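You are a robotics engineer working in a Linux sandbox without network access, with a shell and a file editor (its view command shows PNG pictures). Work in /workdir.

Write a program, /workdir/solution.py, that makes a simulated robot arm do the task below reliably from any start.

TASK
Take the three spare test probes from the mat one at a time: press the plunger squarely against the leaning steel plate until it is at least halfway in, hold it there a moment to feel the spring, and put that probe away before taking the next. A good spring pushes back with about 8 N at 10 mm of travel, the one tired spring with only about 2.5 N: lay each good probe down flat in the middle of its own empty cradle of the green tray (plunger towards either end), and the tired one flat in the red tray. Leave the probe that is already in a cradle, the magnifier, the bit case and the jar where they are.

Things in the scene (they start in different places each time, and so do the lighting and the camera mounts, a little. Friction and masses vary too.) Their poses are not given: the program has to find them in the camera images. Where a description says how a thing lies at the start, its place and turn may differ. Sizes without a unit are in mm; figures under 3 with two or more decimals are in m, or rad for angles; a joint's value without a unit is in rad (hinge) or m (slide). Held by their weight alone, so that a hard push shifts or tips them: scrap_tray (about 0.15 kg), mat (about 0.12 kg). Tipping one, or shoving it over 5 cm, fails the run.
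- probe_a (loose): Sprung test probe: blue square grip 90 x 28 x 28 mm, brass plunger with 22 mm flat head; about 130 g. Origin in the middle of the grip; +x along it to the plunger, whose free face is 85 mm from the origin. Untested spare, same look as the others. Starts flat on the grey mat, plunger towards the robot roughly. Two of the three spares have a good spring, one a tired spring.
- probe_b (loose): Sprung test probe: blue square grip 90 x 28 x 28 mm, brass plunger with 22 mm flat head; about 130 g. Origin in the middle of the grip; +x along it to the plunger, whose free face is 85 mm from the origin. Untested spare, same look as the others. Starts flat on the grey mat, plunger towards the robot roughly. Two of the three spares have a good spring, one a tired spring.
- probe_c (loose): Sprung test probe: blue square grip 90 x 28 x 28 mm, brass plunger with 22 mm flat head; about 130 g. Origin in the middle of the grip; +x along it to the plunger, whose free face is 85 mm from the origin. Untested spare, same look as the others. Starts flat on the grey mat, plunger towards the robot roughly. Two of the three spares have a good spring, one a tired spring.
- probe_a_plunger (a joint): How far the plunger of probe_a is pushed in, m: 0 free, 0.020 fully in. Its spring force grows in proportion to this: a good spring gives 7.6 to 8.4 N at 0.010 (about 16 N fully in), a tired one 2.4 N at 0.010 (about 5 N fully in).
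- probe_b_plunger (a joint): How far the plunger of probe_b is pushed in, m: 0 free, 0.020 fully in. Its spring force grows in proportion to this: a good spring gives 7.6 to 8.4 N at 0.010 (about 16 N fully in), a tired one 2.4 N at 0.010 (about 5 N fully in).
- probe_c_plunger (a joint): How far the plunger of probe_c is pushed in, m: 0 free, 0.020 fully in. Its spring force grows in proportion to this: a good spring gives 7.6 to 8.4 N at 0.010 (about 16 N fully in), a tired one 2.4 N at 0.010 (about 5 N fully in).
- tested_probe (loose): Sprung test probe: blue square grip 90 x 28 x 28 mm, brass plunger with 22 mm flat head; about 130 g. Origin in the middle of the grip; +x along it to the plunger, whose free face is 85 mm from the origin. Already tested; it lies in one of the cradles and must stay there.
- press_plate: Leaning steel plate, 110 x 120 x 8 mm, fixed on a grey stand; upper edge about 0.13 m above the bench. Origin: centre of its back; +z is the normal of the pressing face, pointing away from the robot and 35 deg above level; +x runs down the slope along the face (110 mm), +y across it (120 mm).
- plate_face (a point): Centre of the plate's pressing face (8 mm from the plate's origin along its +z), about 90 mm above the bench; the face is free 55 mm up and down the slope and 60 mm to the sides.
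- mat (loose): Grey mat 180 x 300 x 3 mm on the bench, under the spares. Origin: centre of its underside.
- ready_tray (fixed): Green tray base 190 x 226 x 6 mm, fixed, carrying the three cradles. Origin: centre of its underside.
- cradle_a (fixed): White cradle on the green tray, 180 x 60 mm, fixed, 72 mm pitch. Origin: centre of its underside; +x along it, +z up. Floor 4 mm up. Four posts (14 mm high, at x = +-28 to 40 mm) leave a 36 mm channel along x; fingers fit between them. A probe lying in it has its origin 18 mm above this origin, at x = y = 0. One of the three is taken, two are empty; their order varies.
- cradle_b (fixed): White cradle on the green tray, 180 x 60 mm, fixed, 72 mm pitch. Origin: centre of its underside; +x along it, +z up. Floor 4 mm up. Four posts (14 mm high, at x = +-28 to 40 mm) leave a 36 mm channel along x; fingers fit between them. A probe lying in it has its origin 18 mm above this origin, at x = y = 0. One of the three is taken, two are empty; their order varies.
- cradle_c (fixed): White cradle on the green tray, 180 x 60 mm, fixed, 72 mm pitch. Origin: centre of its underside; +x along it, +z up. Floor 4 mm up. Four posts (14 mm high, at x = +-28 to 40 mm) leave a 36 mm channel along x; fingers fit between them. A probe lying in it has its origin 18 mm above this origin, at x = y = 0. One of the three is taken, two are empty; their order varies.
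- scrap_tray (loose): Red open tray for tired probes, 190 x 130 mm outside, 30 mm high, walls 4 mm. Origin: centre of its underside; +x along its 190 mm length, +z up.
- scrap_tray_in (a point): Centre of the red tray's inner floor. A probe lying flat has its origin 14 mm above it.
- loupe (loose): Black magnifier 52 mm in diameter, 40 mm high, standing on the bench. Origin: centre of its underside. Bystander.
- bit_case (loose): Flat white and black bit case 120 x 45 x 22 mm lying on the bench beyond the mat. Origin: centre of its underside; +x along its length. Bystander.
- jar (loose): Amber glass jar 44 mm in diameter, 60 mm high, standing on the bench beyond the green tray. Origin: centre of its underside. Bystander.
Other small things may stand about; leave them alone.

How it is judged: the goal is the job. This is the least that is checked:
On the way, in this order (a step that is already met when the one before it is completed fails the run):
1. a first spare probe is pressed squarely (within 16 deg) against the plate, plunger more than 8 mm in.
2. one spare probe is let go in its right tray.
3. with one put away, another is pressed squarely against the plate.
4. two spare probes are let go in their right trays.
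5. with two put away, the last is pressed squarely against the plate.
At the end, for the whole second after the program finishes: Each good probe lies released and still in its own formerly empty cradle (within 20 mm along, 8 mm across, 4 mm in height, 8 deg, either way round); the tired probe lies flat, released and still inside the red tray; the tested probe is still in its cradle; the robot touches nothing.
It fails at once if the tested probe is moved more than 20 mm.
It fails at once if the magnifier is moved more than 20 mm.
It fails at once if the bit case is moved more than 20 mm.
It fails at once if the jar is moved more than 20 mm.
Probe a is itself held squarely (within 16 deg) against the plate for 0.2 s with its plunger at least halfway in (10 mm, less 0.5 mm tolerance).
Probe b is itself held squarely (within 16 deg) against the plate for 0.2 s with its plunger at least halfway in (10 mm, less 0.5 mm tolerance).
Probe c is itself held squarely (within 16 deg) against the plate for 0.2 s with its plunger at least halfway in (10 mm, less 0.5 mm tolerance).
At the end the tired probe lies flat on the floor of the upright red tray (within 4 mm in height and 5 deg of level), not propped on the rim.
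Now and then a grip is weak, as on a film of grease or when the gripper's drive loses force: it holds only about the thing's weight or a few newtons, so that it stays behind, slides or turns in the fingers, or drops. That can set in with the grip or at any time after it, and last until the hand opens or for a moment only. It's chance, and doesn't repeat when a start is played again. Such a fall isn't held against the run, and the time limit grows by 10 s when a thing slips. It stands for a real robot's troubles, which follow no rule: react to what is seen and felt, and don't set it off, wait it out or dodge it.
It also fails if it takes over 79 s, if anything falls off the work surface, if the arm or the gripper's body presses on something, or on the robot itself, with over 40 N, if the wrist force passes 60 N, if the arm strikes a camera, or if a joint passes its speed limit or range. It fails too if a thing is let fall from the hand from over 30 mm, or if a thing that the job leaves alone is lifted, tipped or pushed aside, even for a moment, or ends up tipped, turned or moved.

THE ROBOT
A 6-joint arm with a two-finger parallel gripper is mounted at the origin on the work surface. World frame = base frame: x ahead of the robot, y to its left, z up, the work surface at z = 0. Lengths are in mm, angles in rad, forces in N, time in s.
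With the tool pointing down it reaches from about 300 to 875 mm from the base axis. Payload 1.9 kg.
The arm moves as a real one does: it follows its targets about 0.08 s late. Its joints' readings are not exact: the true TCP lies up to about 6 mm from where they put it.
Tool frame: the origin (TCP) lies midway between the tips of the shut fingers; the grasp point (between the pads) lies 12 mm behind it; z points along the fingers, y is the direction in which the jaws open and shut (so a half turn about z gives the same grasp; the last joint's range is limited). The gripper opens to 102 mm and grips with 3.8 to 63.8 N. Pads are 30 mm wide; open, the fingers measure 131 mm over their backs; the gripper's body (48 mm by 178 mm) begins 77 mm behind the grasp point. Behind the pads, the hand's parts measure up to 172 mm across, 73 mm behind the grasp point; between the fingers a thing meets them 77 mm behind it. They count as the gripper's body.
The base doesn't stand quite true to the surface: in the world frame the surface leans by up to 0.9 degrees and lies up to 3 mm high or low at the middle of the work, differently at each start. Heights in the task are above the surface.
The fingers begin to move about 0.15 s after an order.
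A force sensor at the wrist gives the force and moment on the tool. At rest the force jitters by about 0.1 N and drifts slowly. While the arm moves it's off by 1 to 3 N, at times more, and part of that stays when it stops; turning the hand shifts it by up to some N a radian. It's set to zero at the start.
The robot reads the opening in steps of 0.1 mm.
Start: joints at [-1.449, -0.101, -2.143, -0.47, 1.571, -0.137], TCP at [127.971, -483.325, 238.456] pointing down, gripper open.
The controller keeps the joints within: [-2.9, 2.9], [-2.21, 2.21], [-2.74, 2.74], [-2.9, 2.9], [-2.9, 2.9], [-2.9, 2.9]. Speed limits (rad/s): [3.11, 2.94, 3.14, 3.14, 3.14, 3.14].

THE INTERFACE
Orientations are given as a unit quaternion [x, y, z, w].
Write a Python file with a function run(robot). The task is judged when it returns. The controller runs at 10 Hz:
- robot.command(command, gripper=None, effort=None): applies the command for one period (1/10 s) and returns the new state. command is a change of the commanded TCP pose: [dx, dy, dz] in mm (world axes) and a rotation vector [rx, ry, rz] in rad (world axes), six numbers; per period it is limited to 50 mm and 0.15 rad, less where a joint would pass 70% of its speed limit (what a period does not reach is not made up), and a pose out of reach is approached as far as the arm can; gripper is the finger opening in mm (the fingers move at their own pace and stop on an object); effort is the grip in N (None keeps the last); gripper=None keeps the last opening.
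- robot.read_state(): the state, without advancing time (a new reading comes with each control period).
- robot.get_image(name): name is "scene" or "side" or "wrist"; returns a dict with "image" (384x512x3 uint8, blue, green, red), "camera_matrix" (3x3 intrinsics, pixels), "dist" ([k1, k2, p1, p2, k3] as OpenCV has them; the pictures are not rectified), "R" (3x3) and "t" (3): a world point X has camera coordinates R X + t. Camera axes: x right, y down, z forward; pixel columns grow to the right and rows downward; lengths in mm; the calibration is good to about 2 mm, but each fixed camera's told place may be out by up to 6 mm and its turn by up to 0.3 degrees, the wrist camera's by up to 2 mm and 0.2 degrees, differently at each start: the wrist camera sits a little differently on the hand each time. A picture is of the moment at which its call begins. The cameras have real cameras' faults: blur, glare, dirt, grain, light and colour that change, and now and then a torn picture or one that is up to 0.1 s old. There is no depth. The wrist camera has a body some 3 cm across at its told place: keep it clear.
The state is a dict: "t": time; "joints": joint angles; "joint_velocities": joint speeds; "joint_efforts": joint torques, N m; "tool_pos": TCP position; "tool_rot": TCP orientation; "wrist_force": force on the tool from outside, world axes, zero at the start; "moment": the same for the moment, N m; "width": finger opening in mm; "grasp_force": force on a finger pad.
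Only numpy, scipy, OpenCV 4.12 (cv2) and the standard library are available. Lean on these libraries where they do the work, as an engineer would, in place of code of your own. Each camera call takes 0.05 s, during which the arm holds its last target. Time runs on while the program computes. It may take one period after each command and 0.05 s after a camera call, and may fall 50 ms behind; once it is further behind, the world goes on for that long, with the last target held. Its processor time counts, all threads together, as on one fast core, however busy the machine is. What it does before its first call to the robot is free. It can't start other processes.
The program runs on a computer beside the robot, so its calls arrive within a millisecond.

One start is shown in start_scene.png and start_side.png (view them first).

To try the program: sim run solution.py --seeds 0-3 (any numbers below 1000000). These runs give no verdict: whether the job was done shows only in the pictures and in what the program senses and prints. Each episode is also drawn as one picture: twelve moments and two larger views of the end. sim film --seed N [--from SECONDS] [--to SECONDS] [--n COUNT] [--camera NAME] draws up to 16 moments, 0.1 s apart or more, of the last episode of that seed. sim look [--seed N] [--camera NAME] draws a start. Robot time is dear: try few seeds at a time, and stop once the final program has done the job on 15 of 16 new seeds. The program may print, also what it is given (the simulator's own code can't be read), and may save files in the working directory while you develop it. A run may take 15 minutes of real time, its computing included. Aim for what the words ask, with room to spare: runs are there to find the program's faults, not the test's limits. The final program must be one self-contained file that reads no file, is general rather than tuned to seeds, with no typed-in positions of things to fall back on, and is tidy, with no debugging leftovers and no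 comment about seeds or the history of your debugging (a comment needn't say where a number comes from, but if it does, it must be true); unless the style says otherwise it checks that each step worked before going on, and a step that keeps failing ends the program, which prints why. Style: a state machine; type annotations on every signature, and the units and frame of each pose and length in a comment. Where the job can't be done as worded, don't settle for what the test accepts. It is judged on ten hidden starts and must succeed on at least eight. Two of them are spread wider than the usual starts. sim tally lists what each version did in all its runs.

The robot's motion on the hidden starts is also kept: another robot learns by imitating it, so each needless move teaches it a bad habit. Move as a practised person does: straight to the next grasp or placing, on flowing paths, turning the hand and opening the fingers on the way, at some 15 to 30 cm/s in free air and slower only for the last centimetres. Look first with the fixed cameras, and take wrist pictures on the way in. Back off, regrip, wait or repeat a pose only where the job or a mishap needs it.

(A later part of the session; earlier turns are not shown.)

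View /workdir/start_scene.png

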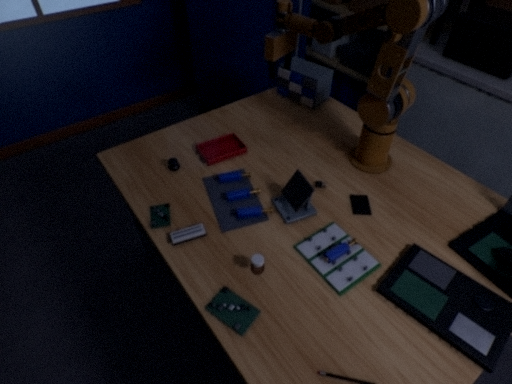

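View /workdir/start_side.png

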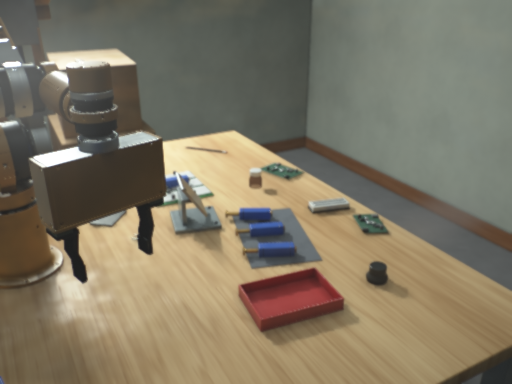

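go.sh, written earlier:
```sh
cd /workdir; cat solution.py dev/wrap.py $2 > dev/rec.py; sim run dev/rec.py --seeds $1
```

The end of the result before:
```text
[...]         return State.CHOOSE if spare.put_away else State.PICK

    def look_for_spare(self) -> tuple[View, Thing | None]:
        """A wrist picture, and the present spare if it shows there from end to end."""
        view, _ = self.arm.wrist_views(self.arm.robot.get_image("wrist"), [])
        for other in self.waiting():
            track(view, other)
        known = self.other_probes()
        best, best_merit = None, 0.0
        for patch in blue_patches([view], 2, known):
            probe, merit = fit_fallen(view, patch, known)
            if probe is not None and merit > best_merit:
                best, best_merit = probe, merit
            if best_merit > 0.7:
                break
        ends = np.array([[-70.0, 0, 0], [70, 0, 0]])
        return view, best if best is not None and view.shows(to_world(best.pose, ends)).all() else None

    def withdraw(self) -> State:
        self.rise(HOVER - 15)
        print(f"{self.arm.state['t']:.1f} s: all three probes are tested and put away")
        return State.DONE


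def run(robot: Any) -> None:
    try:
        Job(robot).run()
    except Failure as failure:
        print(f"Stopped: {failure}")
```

```bash
cd /workdir; python3 - <<'E'
s=open('solution.py').read()
old="""            # The farther cradle first, so that the next probe need not pass over this one.
            self.spare.cradle = max(free, key=lambda i: np.linalg.norm((self.cradle_pose(i) - arm.target)[:2]))
"""
new="""            # The farther cradle first, so that the next probe need not pass over this one.
            way = {index: np.linalg.norm((self.cradle_pose(index) - arm.target)[:2]) for index in free}
            self.spare.cradle = max(way, key=way.get)
"""
assert old in s
open('solution.py','w').write(s.replace(old,new))
E
awk 'length>110' solution.py; python3 -m pyflakes solution.py 2>&1 | head; cat dev/inj.py; cat dev/go.sh; sim tally | tail -30
```

```text
# ---- fault injection (development only); the case is chosen by where the plate stands
_J=Job.__init__
_job=[]
def _ji(self,r): _J(self,r); _job[:]=[self]
Job.__init__=_ji
_st={'n':0,'done':set(),'ticks':0,'held':False,'weak':False,'open':0}
import os as _os
def _inject(s,g,e):
    j=_job[0];st=_st
    held=j.grip is not None
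    if held and not st['held']: st['n']+=1;st['ticks']=0
    st['held']=held;st['ticks']+=1
    if g>10: st['weak']=False
    if 'case' not in st:
        for k in range(99):
            try: _os.close(_os.open(f'/workdir/data/case{k}',_os.O_CREAT|_os.O_EXCL));break
            except FileExistsError: pass
        st['case']=CASES[k%len(CASES)];print('case',st['case'])
    for n,kind,tick in st['case']:
        if held and st['n']==n and st['ticks']==tick:
            print('inject',kind,round(s.t,2))
            if kind=='weak': st['weak']=True
            else: st['open']=3 if kind=='drop' else 1
    if st['open'] and g<10:
        st['open']-=1;return 34,e
    return g,(3.8 if st['weak'] else e)
CASES=[[(1,'drop',22),(3,'drop',36)],[(1,'blip',15),(3,'drop',55)],[(1,'drop',42),(3,'weak',3)],[(2,'drop',8),(3,'drop',48)]]
_gt=Job.grasp_tilt
Job.grasp_tilt=lambda self: np.radians(-25) if self.taken==0 else _gt(self)
cd /workdir; cat solution.py dev/wrap.py $2 > dev/rec.py; sim run dev/rec.py --seeds $1
version 1, dev/grab.py: 40 runs, on seeds 0-11,100-127; peak wrist force 0 N, highest fall 0 mm, largest shift of a thing to be left alone 0 mm
version 2, dev/survey.py: 2 runs, on seeds 0-1; peak wrist force 2 N, highest fall 0 mm, largest shift of a thing to be left alone 0 mm
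version 3, dev/exp.py: 1 runs, on seeds 0; peak wrist force 28 N, highest fall 0 mm, largest shift of a thing to be left alone 0 mm
version 4, dev/rec.py: 1 runs, on seeds 0; peak wrist force 15 N, highest fall 0 mm, largest shift of a thing to be left alone 0 mm
version 5, dev/rec.py: 6 runs, on seeds 1-6; peak wrist force 46 N, highest fall 0 mm, largest shift of a thing to be left alone 0 mm
version 6, dev/rec.py: 4 runs, on seeds 7-10; peak wrist force 17 N, highest fall 80 mm, largest shift of a thing to be left alone 0 mm
version 7, dev/rec.py: 4 runs, on seeds 6-9; peak wrist force 34 N, highest fall 92 mm, largest shift of a thing to be left alone 13 mm
version 8, dev/rec.py: 8 runs, on seeds 200-207; peak wrist force 30 N, highest fall 3 mm, largest shift of a thing to be left alone 0 mm
version 9, dev/rec.py: 4 runs, on seeds 2,201,208-209; peak wrist force 22 N, highest fall 0 mm, largest shift of a thing to be left alone 0 mm
version 10, dev/rec.py: 6 runs, on seeds 7,11,100-101,110,122; peak wrist force 29 N, highest fall 0 mm, largest shift of a thing to be left alone 0 mm
The program as it stands hasn't run.
```

```bash
cd /workdir; cp solution.py dev/v7.py; sim run solution.py --seeds 300-307 2>&1; python3 dev/ends.py $(ls -t pics/film_*.png | head -8 | tac)
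```

```text
seed 300: ran (36.16 s, 0.11 s of it while the program computed)
  peaks (forces smoothed over 0.04 s; joint_speed as a share of its limit): {'wrist_N': 16.13, 'joint_speed': 0.45}
  printed:
    8.7 s: 3.7 N at 15.1 mm, a tired spring
    20.2 s: 11.2 N at 14.1 mm, a good spring
    31.1 s: 11.7 N at 14.4 mm, a good spring
    34.9 s: all three probes are tested and put away
seed 301: ran (35.55 s, 0.1 s of it while the program computed)
  peaks (forces smoothed over 0.04 s; joint_speed as a share of its limit): {'wrist_N': 17.34, 'joint_speed': 0.4}
  printed:
    8.8 s: 10.8 N at 13.9 mm, a good spring
    19.1 s: 3.5 N at 14.7 mm, a tired spring
    29.6 s: 11.7 N at 14.3 mm, a good spring
    34.2 s: all three probes are tested and put away
seed 302: ran (37.6 s, 0.1 s of it while the program computed)
  peaks (forces smoothed over 0.04 s; joint_speed as a share of its limit): {'wrist_N': 24.1, 'joint_speed': 0.46}
  printed:
    8.5 s: 3.5 N at 14.4 mm, a tired spring
    19.6 s: 11.7 N at 14.6 mm, a good spring
    31.4 s: 10.8 N at 13.8 mm, a good spring
    36.3 s: all three probes are tested and put away
seed 303: ran (37.23 s, 0.08 s of it while the program computed)
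  peaks (forces smoothed over 0.04 s; joint_speed as a share of its limit): {'wrist_N': 23.25, 'joint_speed': 0.41}
  printed:
    8.5 s: 11.6 N at 14.4 mm, a good spring
    19.5 s: 10.8 N at 13.9 mm, a good spring
    30.6 s: 3.4 N at 14.5 mm, a tired spring
    35.9 s: all three probes are tested and put away
seed 304: ran (1.95 s)
  peaks (forces smoothed over 0.04 s; joint_speed as a share of its limit): {'wrist_N': 0.02, 'joint_speed': 0.0}
  printed:
    Stopped: the fixed cameras do not show the green tray
seed 305: ran (37.18 s, 0.23 s of it while the program computed)
  peaks (forces smoothed over 0.04 s; joint_speed as a share of its limit): {'wrist_N': 11.86, 'joint_speed': 0.49}
  printed:
    8.7 s: 3.9 N at 15.3 mm, a tired spring
    20.4 s: 11.2 N at 14.2 mm, a good spring
    31.6 s: 11.6 N at 14.6 mm, a good spring
    35.9 s: all three probes are tested and put away
seed 306: ran (37.38 s, 0.18 s of it while the program computed)
  peaks (forces smoothed over 0.04 s; joint_speed as a share of its limit): {'wrist_N': 15.57, 'joint_speed': 0.4}
  printed:
    8.5 s: 11.1 N at 14.0 mm, a good spring
    12.6 s, PUT_AWAY: the probe is not seen where it was laid
    20.9 s: 11.7 N at 14.6 mm, a good spring
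    31.6 s: 3.4 N at 14.5 mm, a tired spring
    36.1 s: all three probes are tested and put away
seed 307: ran (35.04 s, 0.14 s of it while the program computed)
  peaks (forces smoothed over 0.04 s; joint_speed as a share of its limit): {'wrist_N': 14.44, 'joint_speed': 0.46}
  printed:
    8.4 s: 3.6 N at 14.8 mm, a tired spring
    19.1 s: 11.4 N at 14.0 mm, a good spring
    29.3 s: 11.4 N at 14.3 mm, a good spring
    33.7 s: all three probes are tested and put away
seed 300 drawn, picture: /workdir/pics/film_84_300.png
seed 301 drawn, picture: /workdir/pics/film_84_301.png
seed 302 drawn, picture: /workdir/pics/film_84_302.png
seed 303 drawn, picture: /workdir/pics/film_84_303.png
seed 305 drawn, picture: /workdir/pics/film_84_305.png
seed 306 drawn, picture: /workdir/pics/film_84_306.png
seed 307 drawn, picture: /workdir/pics/film_84_307.png
8 run
```

```bash
cd /workdir; sim look --seed 304; sim look --seed 304 --camera scene;sim look --seed 304 --camera side; cat dev/grab.py dev/ts.py dev/ends.py; ls data | head -80
```

View /workdir/pics/ends.png

```text
picture: /workdir/pics/look_2.png
picture: /workdir/pics/look_3.png
picture: /workdir/pics/look_4.png
import pickle, numpy as np, glob
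def run(robot):
    s=robot.read_state()
    d={'state':s}
    for n in ('scene','side','wrist'):
        d[n]=[robot.get_image(n) for _ in range(3)]
    k=len(glob.glob('/workdir/data/g*.pkl'))
    pickle.dump(d,open(f'/workdir/data/g{k}.pkl','wb'))
    np.set_printoptions(precision=3,suppress=True)
    if k==0: print(s)
    for n in ('scene','side','wrist'):
        i=d[n][0]; print(n,i['camera_matrix'],i['dist'],np.array(i['R']),-np.array(i['R']).T@np.array(i['t']))
import sys,pickle,glob; sys.path.insert(0,'.')
import solution as S, numpy as np,cv2
np.set_printoptions(precision=0,suppress=True,linewidth=190)
mp=S.match_pattern;notes=[]
def m2(*a):
    if a[3]>1: notes.append([round(c,2) for p,c in mp(*a[:3],5)][2:])
    return mp(*a)
S.match_pattern=m2
fe=S.fit_edges
def f2(v,t):
    f,s=fe(v,t);notes.append(int(s*100));return f,s
S.fit_edges=f2
class R:
    def __init__(s,d): s.d=d;s.i=0
    def read_state(s): return s.d['state']
    def get_image(s,n): s.i+=1;return s.d[n][s.i%3]
ims=[]
for k in range(len(glob.glob('data/g*.pkl'))):
    j=S.Job(R(pickle.load(open(f'data/g{k}.pkl','rb'))));notes.clear()
    try: j.survey()
    except S.Failure as e: print(k,e,notes);continue
    print(k,j.taken,j.plate.pose[:2],round(j.plate.pose[3],2),j.ready.pose[:2],j.scrap.pose[:2],notes)
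    v=j.arm.fixed_views()[0];im=np.clip(v.image*170,0,255).astype('u1')
    for t in [j.plate,j.ready,j.scrap,S.Thing(S.PROBE,j.cradle_pose(j.taken),None)]+[s.thing for s in j.spares]:
        i,n=S.edge_samples(v,t.shape,t.pose)
        for q in v.project(S.to_world(t.pose,t.shape.points[i])).round().astype(int): im[q[1],q[0]]=(0,255,255)
    if k>11: ims.append(im[100:340,160:420])
while len(ims)%7: ims.append(ims[0]*0)
cv2.imwrite('pics/t.png',np.vstack([np.hstack(ims[i:i+7]) for i in range(0,len(ims),7)]))
import sys,cv2,numpy as np
ims=[]
for f in sys.argv[1:]:
    im=cv2.imread(f);a=im[675:1000,50:550];b=im[775:1100,750:1150];t=np.hstack([a,b]).copy();cv2.putText(t,f.split('_')[-1][:-4],(5,25),0,.8,(0,0,255),2);ims.append(t)
if len(ims)%2: ims.append(ims[0]*0)
cv2.imwrite('pics/ends.png',np.vstack([np.hstack(ims[i:i+2]) for i in range(0,len(ims),2)]))
G.pkl
case0
case1
case2
case3
e0.pkl
g0.pkl
g1.pkl
g10.pkl
g11.pkl
g12.pkl
g13.pkl
g14.pkl
g15.pkl
g16.pkl
g17.pkl
g18.pkl
g19.pkl
g2.pkl
g20.pkl
g21.pkl
g22.pkl
g23.pkl
g24.pkl
g25.pkl
g26.pkl
g27.pkl
g28.pkl
g29.pkl
g3.pkl
g30.pkl
g31.pkl
g32.pkl
g33.pkl
g34.pkl
g35.pkl
g36.pkl
g37.pkl
g38.pkl
g39.pkl
g4.pkl
g5.pkl
g6.pkl
g7.pkl
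g8.pkl
g9.pkl
h1.pkl
h10.pkl
h11.pkl
h12.pkl
h13.pkl
h14.pkl
h15.pkl
h16.pkl
h17.pkl
h18.pkl
h19.pkl
h2.pkl
h20.pkl
h21.pkl
h26.pkl
h27.pkl
h28.pkl
h29.pkl
h3.pkl
h30.pkl
h31.pkl
h4.pkl
h5.pkl
h6.pkl
h7.pkl
h8.pkl
h9.pkl
r0.pkl
r1.pkl
r10.pkl
r11.pkl
r12.pkl
r13.pkl
r14.pkl
```

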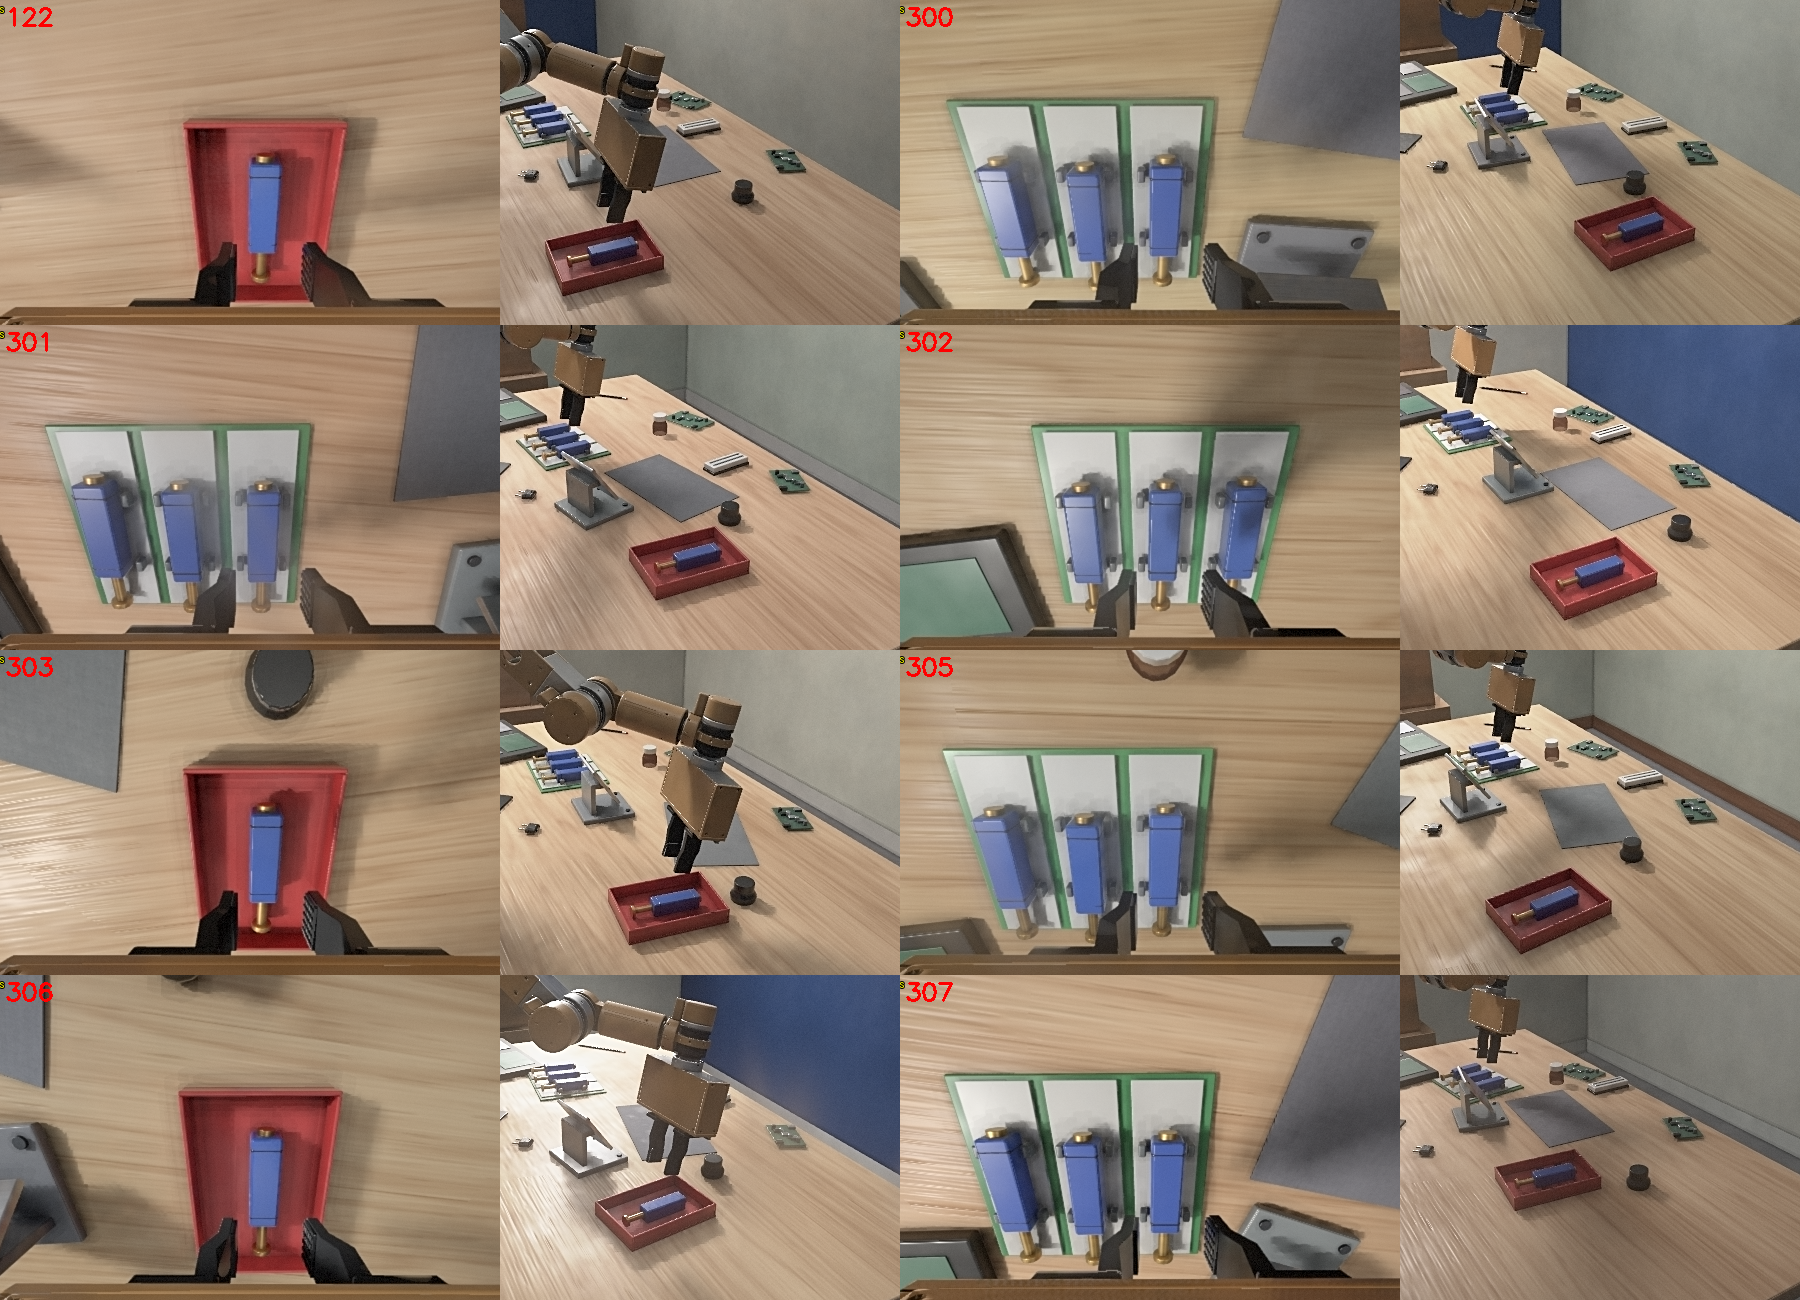

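```bash
cd /workdir; sim run dev/grab.py --seeds 304 >/dev/null; sim run dev/grab.py --seeds 306 > /dev/null; python3 - <<'E'
import pickle,cv2,numpy as np
r=[]
for k in (40,41):
    d=pickle.load(open(f'data/g{k}.pkl','rb'))
    r.append(np.hstack([d[n][0]['image'] for n in('scene','side')]))
cv2.imwrite('pics/t.png',cv2.resize(np.vstack(r),None,fx=1.7,fy=1.7))
E
```

View /workdir/pics/t.png

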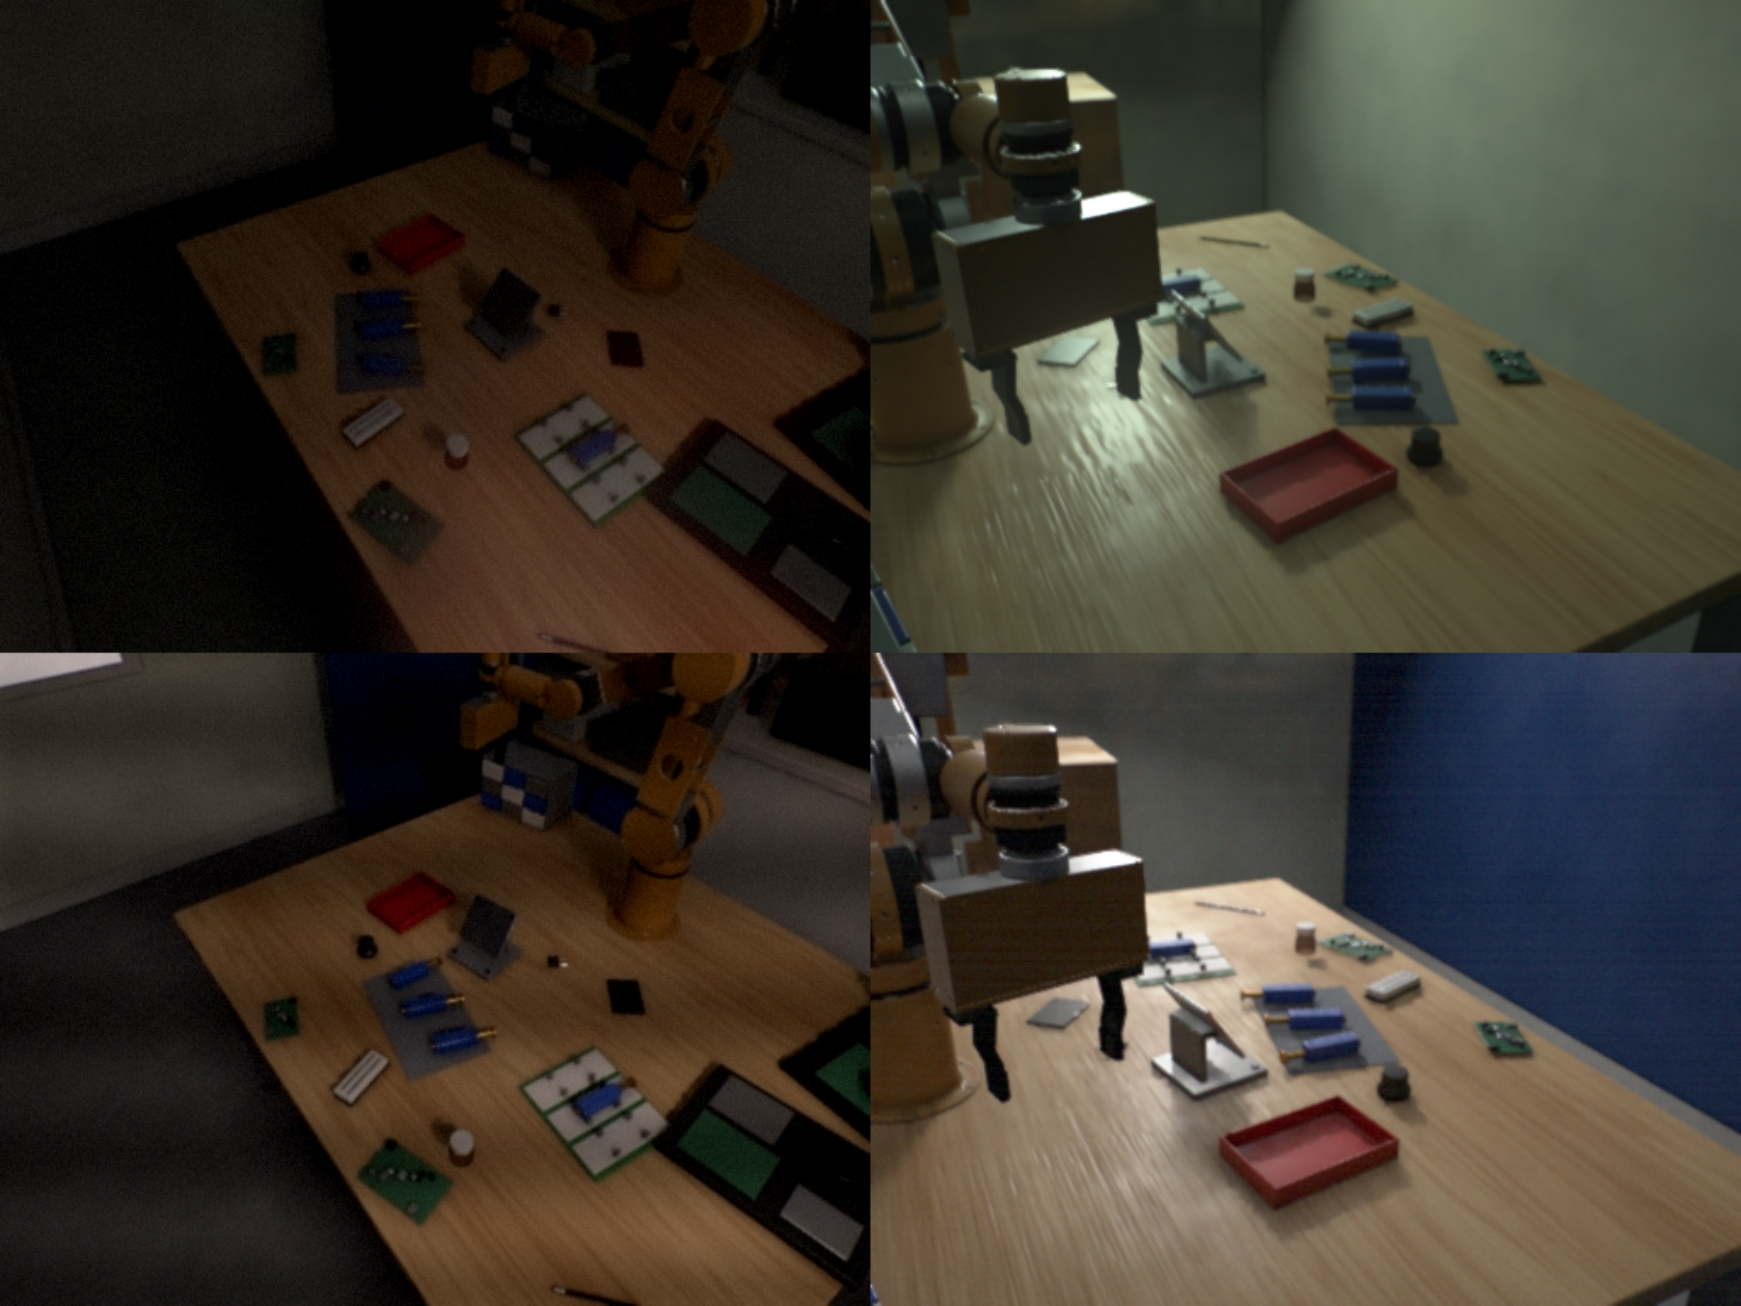

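```bash
cd /workdir; time sim run dev/grab.py --seeds 400-447 > /dev/null; ls data/g*.pkl | wc -l; export OMP_NUM_THREADS=1; python3 dev/ts.py | tail -50 | cut -c1-200
```

```text
90
40 the fixed cameras do not show the green tray [44, 14, 100, 100, 44, 17, 100, 100, 44, 15, 100, 100]
41 1 [ 402. -139.] 0.16 [505. 307.] [ 438. -396.] [82, 21, 100, 100, [0.37, 0.31, 0.11], 91, 95, 98, 100, 97, 100, 71, 57]
42 0 [439.  58.] -0.05 [586. 288.] [ 423. -461.] [83, 23, 100, 100, [0.38, 0.34, 0.09], 94, 90, 98, 96, 100, 100, 66, 64]
43 2 [403. 107.] -0.09 [611. 227.] [ 432. -491.] [74, 43, 100, 100, [0.31, 0.23, 0.09], 94, 90, 95, 85, 89, 91, 77, 82]
44 0 [468. -38.] 0.19 [526. 305.] [ 349. -418.] [80, 34, 100, 100, [0.37, 0.25, 0.07], 100, 100, 100, 100, 98, 100, 81, 65]
45 0 [436. -27.] 0.17 [500. 239.] [ 400. -324.] [84, 17, 98, 100, [0.3, 0.22, 0.04], 94, 91, 89, 53, 87, 63, 71, 56]
46 0 [458.  49.] 0.0 [635. 268.] [ 402. -383.] [65, 46, 100, 98, [0.39, 0.36, 0.11], 98, 100, 92, 100, 98, 100, 70, 47]
47 2 [432. -23.] 0.2 [506. 271.] [ 469. -438.] [82, 16, 62, 85, [0.47, 0.43, 0.1], 81, 58, 81, 57, 71, 53, 60, 43]
48 2 [401. -65.] 0.0 [539. 280.] [ 479. -425.] [81, 38, 100, 98, [0.3, 0.15, 0.12], 97, 76, 98, 79, 90, 98, 76, 80]
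49 the fixed cameras do not show the plate [80, 35, 100, 98, [0.38, 0.34, 0.03], 89, 93, 98, 95, 89, 91, 36, 43, 80, 35, 100, 98, [0.38, 0.34, 0.03], 89, 93, 98, 93, 89, 90, 36, 43, 80, 34, 100, 97, [
50 2 [438.  -1.] -0.25 [519. 280.] [ 483. -473.] [80, 23, 94, 100, [0.45, 0.36, 0.11], 95, 98, 98, 93, 95, 98, 61, 81]
51 0 [414.  50.] 0.2 [517. 306.] [ 359. -250.] [79, 33, 100, 98, [0.49, 0.37, 0.05], 92, 95, 87, 93, 89, 93, 78, 63]
52 0 [395.  48.] 0.15 [433. 339.] [ 385. -437.] [59, 0, 100, 98, [0.31, 0.3, 0.08], 95, 77, 97, 67, 95, 96, 76, 62]
53 0 [413.  46.] -0.02 [546. 270.] [ 351. -257.] [81, 27, 100, 100, [0.28, 0.2, 0.11], 92, 95, 92, 93, 97, 74, 71, 65]
54 0 [ 423. -110.] -0.22 [546. 262.] [ 321. -347.] [77, 27, 100, 94, [0.16, 0.16, 0.09], 94, 82, 90, 82, 98, 72, 71, 62]
55 2 [391.  87.] -0.23 [528. 299.] [ 429. -423.] [83, 25, 100, 100, [0.3, 0.25, 0.04], 86, 96, 83, 91, 86, 98, 68, 74]
56 the fixed cameras do not show the green tray [21, 0, 100, 100, 21, 0, 100, 100, 21, 0, 100, 100]
57 0 [427.  33.] 0.03 [487. 299.] [ 330. -392.] [82, 30, 55, 100, [0.32, 0.26, 0.24], 68, 83, 80, 90, 72, 64, 66, 55]
58 the fixed cameras do not show the plate [89, 29, 100, 100, [0.32, 0.29, 0.07], 92, 95, 92, 100, 90, 96, 41, 31, 89, 25, 100, 100, [0.32, 0.29, 0.07], 92, 95, 92, 100, 90, 96, 41, 30, 89, 26, 100, 1
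59 1 [442.  61.] -0.06 [509. 274.] [ 438. -318.] [86, 24, 100, 98, [0.35, 0.34, 0.06], 86, 93, 94, 93, 94, 98, 66, 74]
60 1 [408.  64.] -0.11 [543. 289.] [ 482. -384.] [78, 25, 100, 100, [0.38, 0.33, 0.06], 94, 93, 95, 91, 90, 93, 67, 80]
61 1 [427. 106.] -0.19 [596. 309.] [ 444. -431.] [86, 34, 100, 98, [0.41, 0.4, 0.12], 95, 93, 91, 87, 97, 90, 72, 67]
62 1 [442.  50.] -0.04 [544. 280.] [ 461. -424.] [77, 19, 100, 97, [0.39, 0.28, 0.06], 87, 91, 92, 100, 95, 100, 68, 76]
63 0 [405.  45.] 0.17 [428. 339.] [ 428. -398.] [54, 9, 98, 100, [0.62, 0.61, 0.07], 82, 98, 85, 77, 78, 96, 67, 70]
64 2 [479.  73.] -0.13 [585. 286.] [ 453. -448.] [81, 26, 48, 32, [0.49, 0.46, 0.11], 80, 60, 84, 100, 83, 82, 69, 72]
65 1 [510.  90.] 0.0 [526. 308.] [ 528. -457.] [80, 32, 100, 100, [0.38, 0.38, 0.07], 87, 95, 60, 95, 95, 95, 77, 67]
66 2 [439.  47.] 0.14 [424. 283.] [ 409. -442.] [83, 0, 100, 97, [0.38, 0.29, 0.05], 86, 70, 90, 95, 85, 80, 72, 59]
67 0 [408. -82.] 0.12 [496. 316.] [ 434. -407.] [73, 46, 55, 40, [0.59, 0.56, 0.08], 79, 100, 67, 93, 81, 98, 68, 62]
68 the fixed cameras do not show the red tray [83, 19, 32, 41, 83, 19, 32, 41, 83, 18, 32, 41]
69 0 [409. 111.] 0.1 [595. 301.] [ 506. -398.] [75, 27, 100, 98, [0.35, 0.26, 0.06], 91, 93, 91, 100, 92, 98, 83, 74]
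70 the fixed cameras do not show the green tray [25, 0, 70, 52, 25, 0, 70, 50, 25, 0, 70, 54]
71 2 [422. -11.] 0.2 [546. 301.] [ 475. -455.] [85, 32, 98, 100, [0.34, 0.28, 0.08], 95, 95, 94, 98, 91, 96, 84, 67]
72 0 [401.  94.] -0.06 [579. 320.] [ 611. -413.] [82, 26, 51, 41, [0.48, 0.4, 0.06], 87, 74, 84, 90, 88, 91, 65, 38]
73 2 [399.  96.] 0.03 [613. 287.] [ 531. -462.] [89, 35, 97, 98, [0.36, 0.35, 0.06], 97, 98, 97, 100, 92, 96, 81, 50]
74 1 [426.  19.] 0.12 [560. 357.] [ 483. -326.] [56, 8, 100, 98, [0.3, 0.24, 0.1], 87, 59, 95, 88, 87, 62, 70, 59]
75 the fixed cameras do not show the green tray [31, 0, 84, 98, 31, 0, 84, 98, 31, 0, 84, 98]
76 1 [475.  89.] -0.01 [495. 315.] [ 398. -483.] [79, 35, 74, 100, [0.47, 0.46, 0.13], 81, 53, 83, 100, 76, 82, 66, 75]
77 0 [421. -38.] -0.02 [421. 246.] [ 348. -388.] [81, 24, 100, 100, [0.28, 0.24, 0.07], 97, 100, 95, 62, 93, 62, 74, 73]
78 1 [406. -77.] 0.21 [467. 344.] [ 362. -290.] [55, 18, 54, 92, [0.61, 0.59, 0.09], 73, 98, 85, 87, 83, 79, 55, 65]
79 0 [453.   1.] 0.21 [555. 248.] [ 516. -313.] [80, 25, 71, 100, [0.59, 0.53, 0.08], 77, 98, 77, 85, 77, 67, 72, 75]
80 2 [432.  43.] 0.17 [532. 301.] [ 390. -437.] [87, 15, 100, 100, [0.44, 0.37, 0.08], 98, 93, 98, 98, 100, 100, 73, 64]
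81 0 [446. -60.] 0.03 [498. 247.] [ 323. -328.] [77, 20, 75, 100, [0.57, 0.56, 0.06], 83, 85, 71, 91, 80, 88, 63, 37]
82 1 [505. -11.] 0.16 [507. 312.] [ 549. -343.] [85, 19, 95, 100, [0.48, 0.47, 0.13], 90, 91, 85, 93, 81, 100, 72, 62]
83 2 [433.  65.] 0.22 [519. 310.] [ 359. -420.] [84, 16, 100, 97, [0.32, 0.31, 0.06], 95, 90, 91, 93, 100, 90, 75, 55]
84 the fixed cameras do not show the red tray [89, 41, 44, 35, 89, 39, 44, 35, 89, 42, 44, 35]
85 1 [415. -90.] 0.15 [557. 285.] [ 480. -450.] [83, 32, 100, 92, [0.32, 0.3, 0.16], 89, 80, 92, 95, 92, 96, 78, 71]
86 1 [429. -38.] 0.16 [599. 271.] [ 466. -441.] [77, 39, 100, 98, [0.37, 0.33, 0.05], 85, 96, 82, 96, 97, 96, 74, 68]
87 1 [428. -46.] -0.04 [549. 305.] [ 537. -307.] [88, 31, 100, 97, [0.36, 0.32, 0.07], 91, 95, 91, 70, 90, 93, 59, 63]
88 0 [451.  14.] -0.22 [512. 275.] [ 485. -393.] [86, 17, 100, 100, [0.42, 0.4, 0.06], 92, 90, 95, 91, 98, 70, 61, 69]
89 the fixed cameras do not show the red tray [75, 20, 37, 20, 75, 22, 37, 20, 75, 21, 37, 20]

real	2m7.610s
user	0m0.042s
sys	0m0.008s
```

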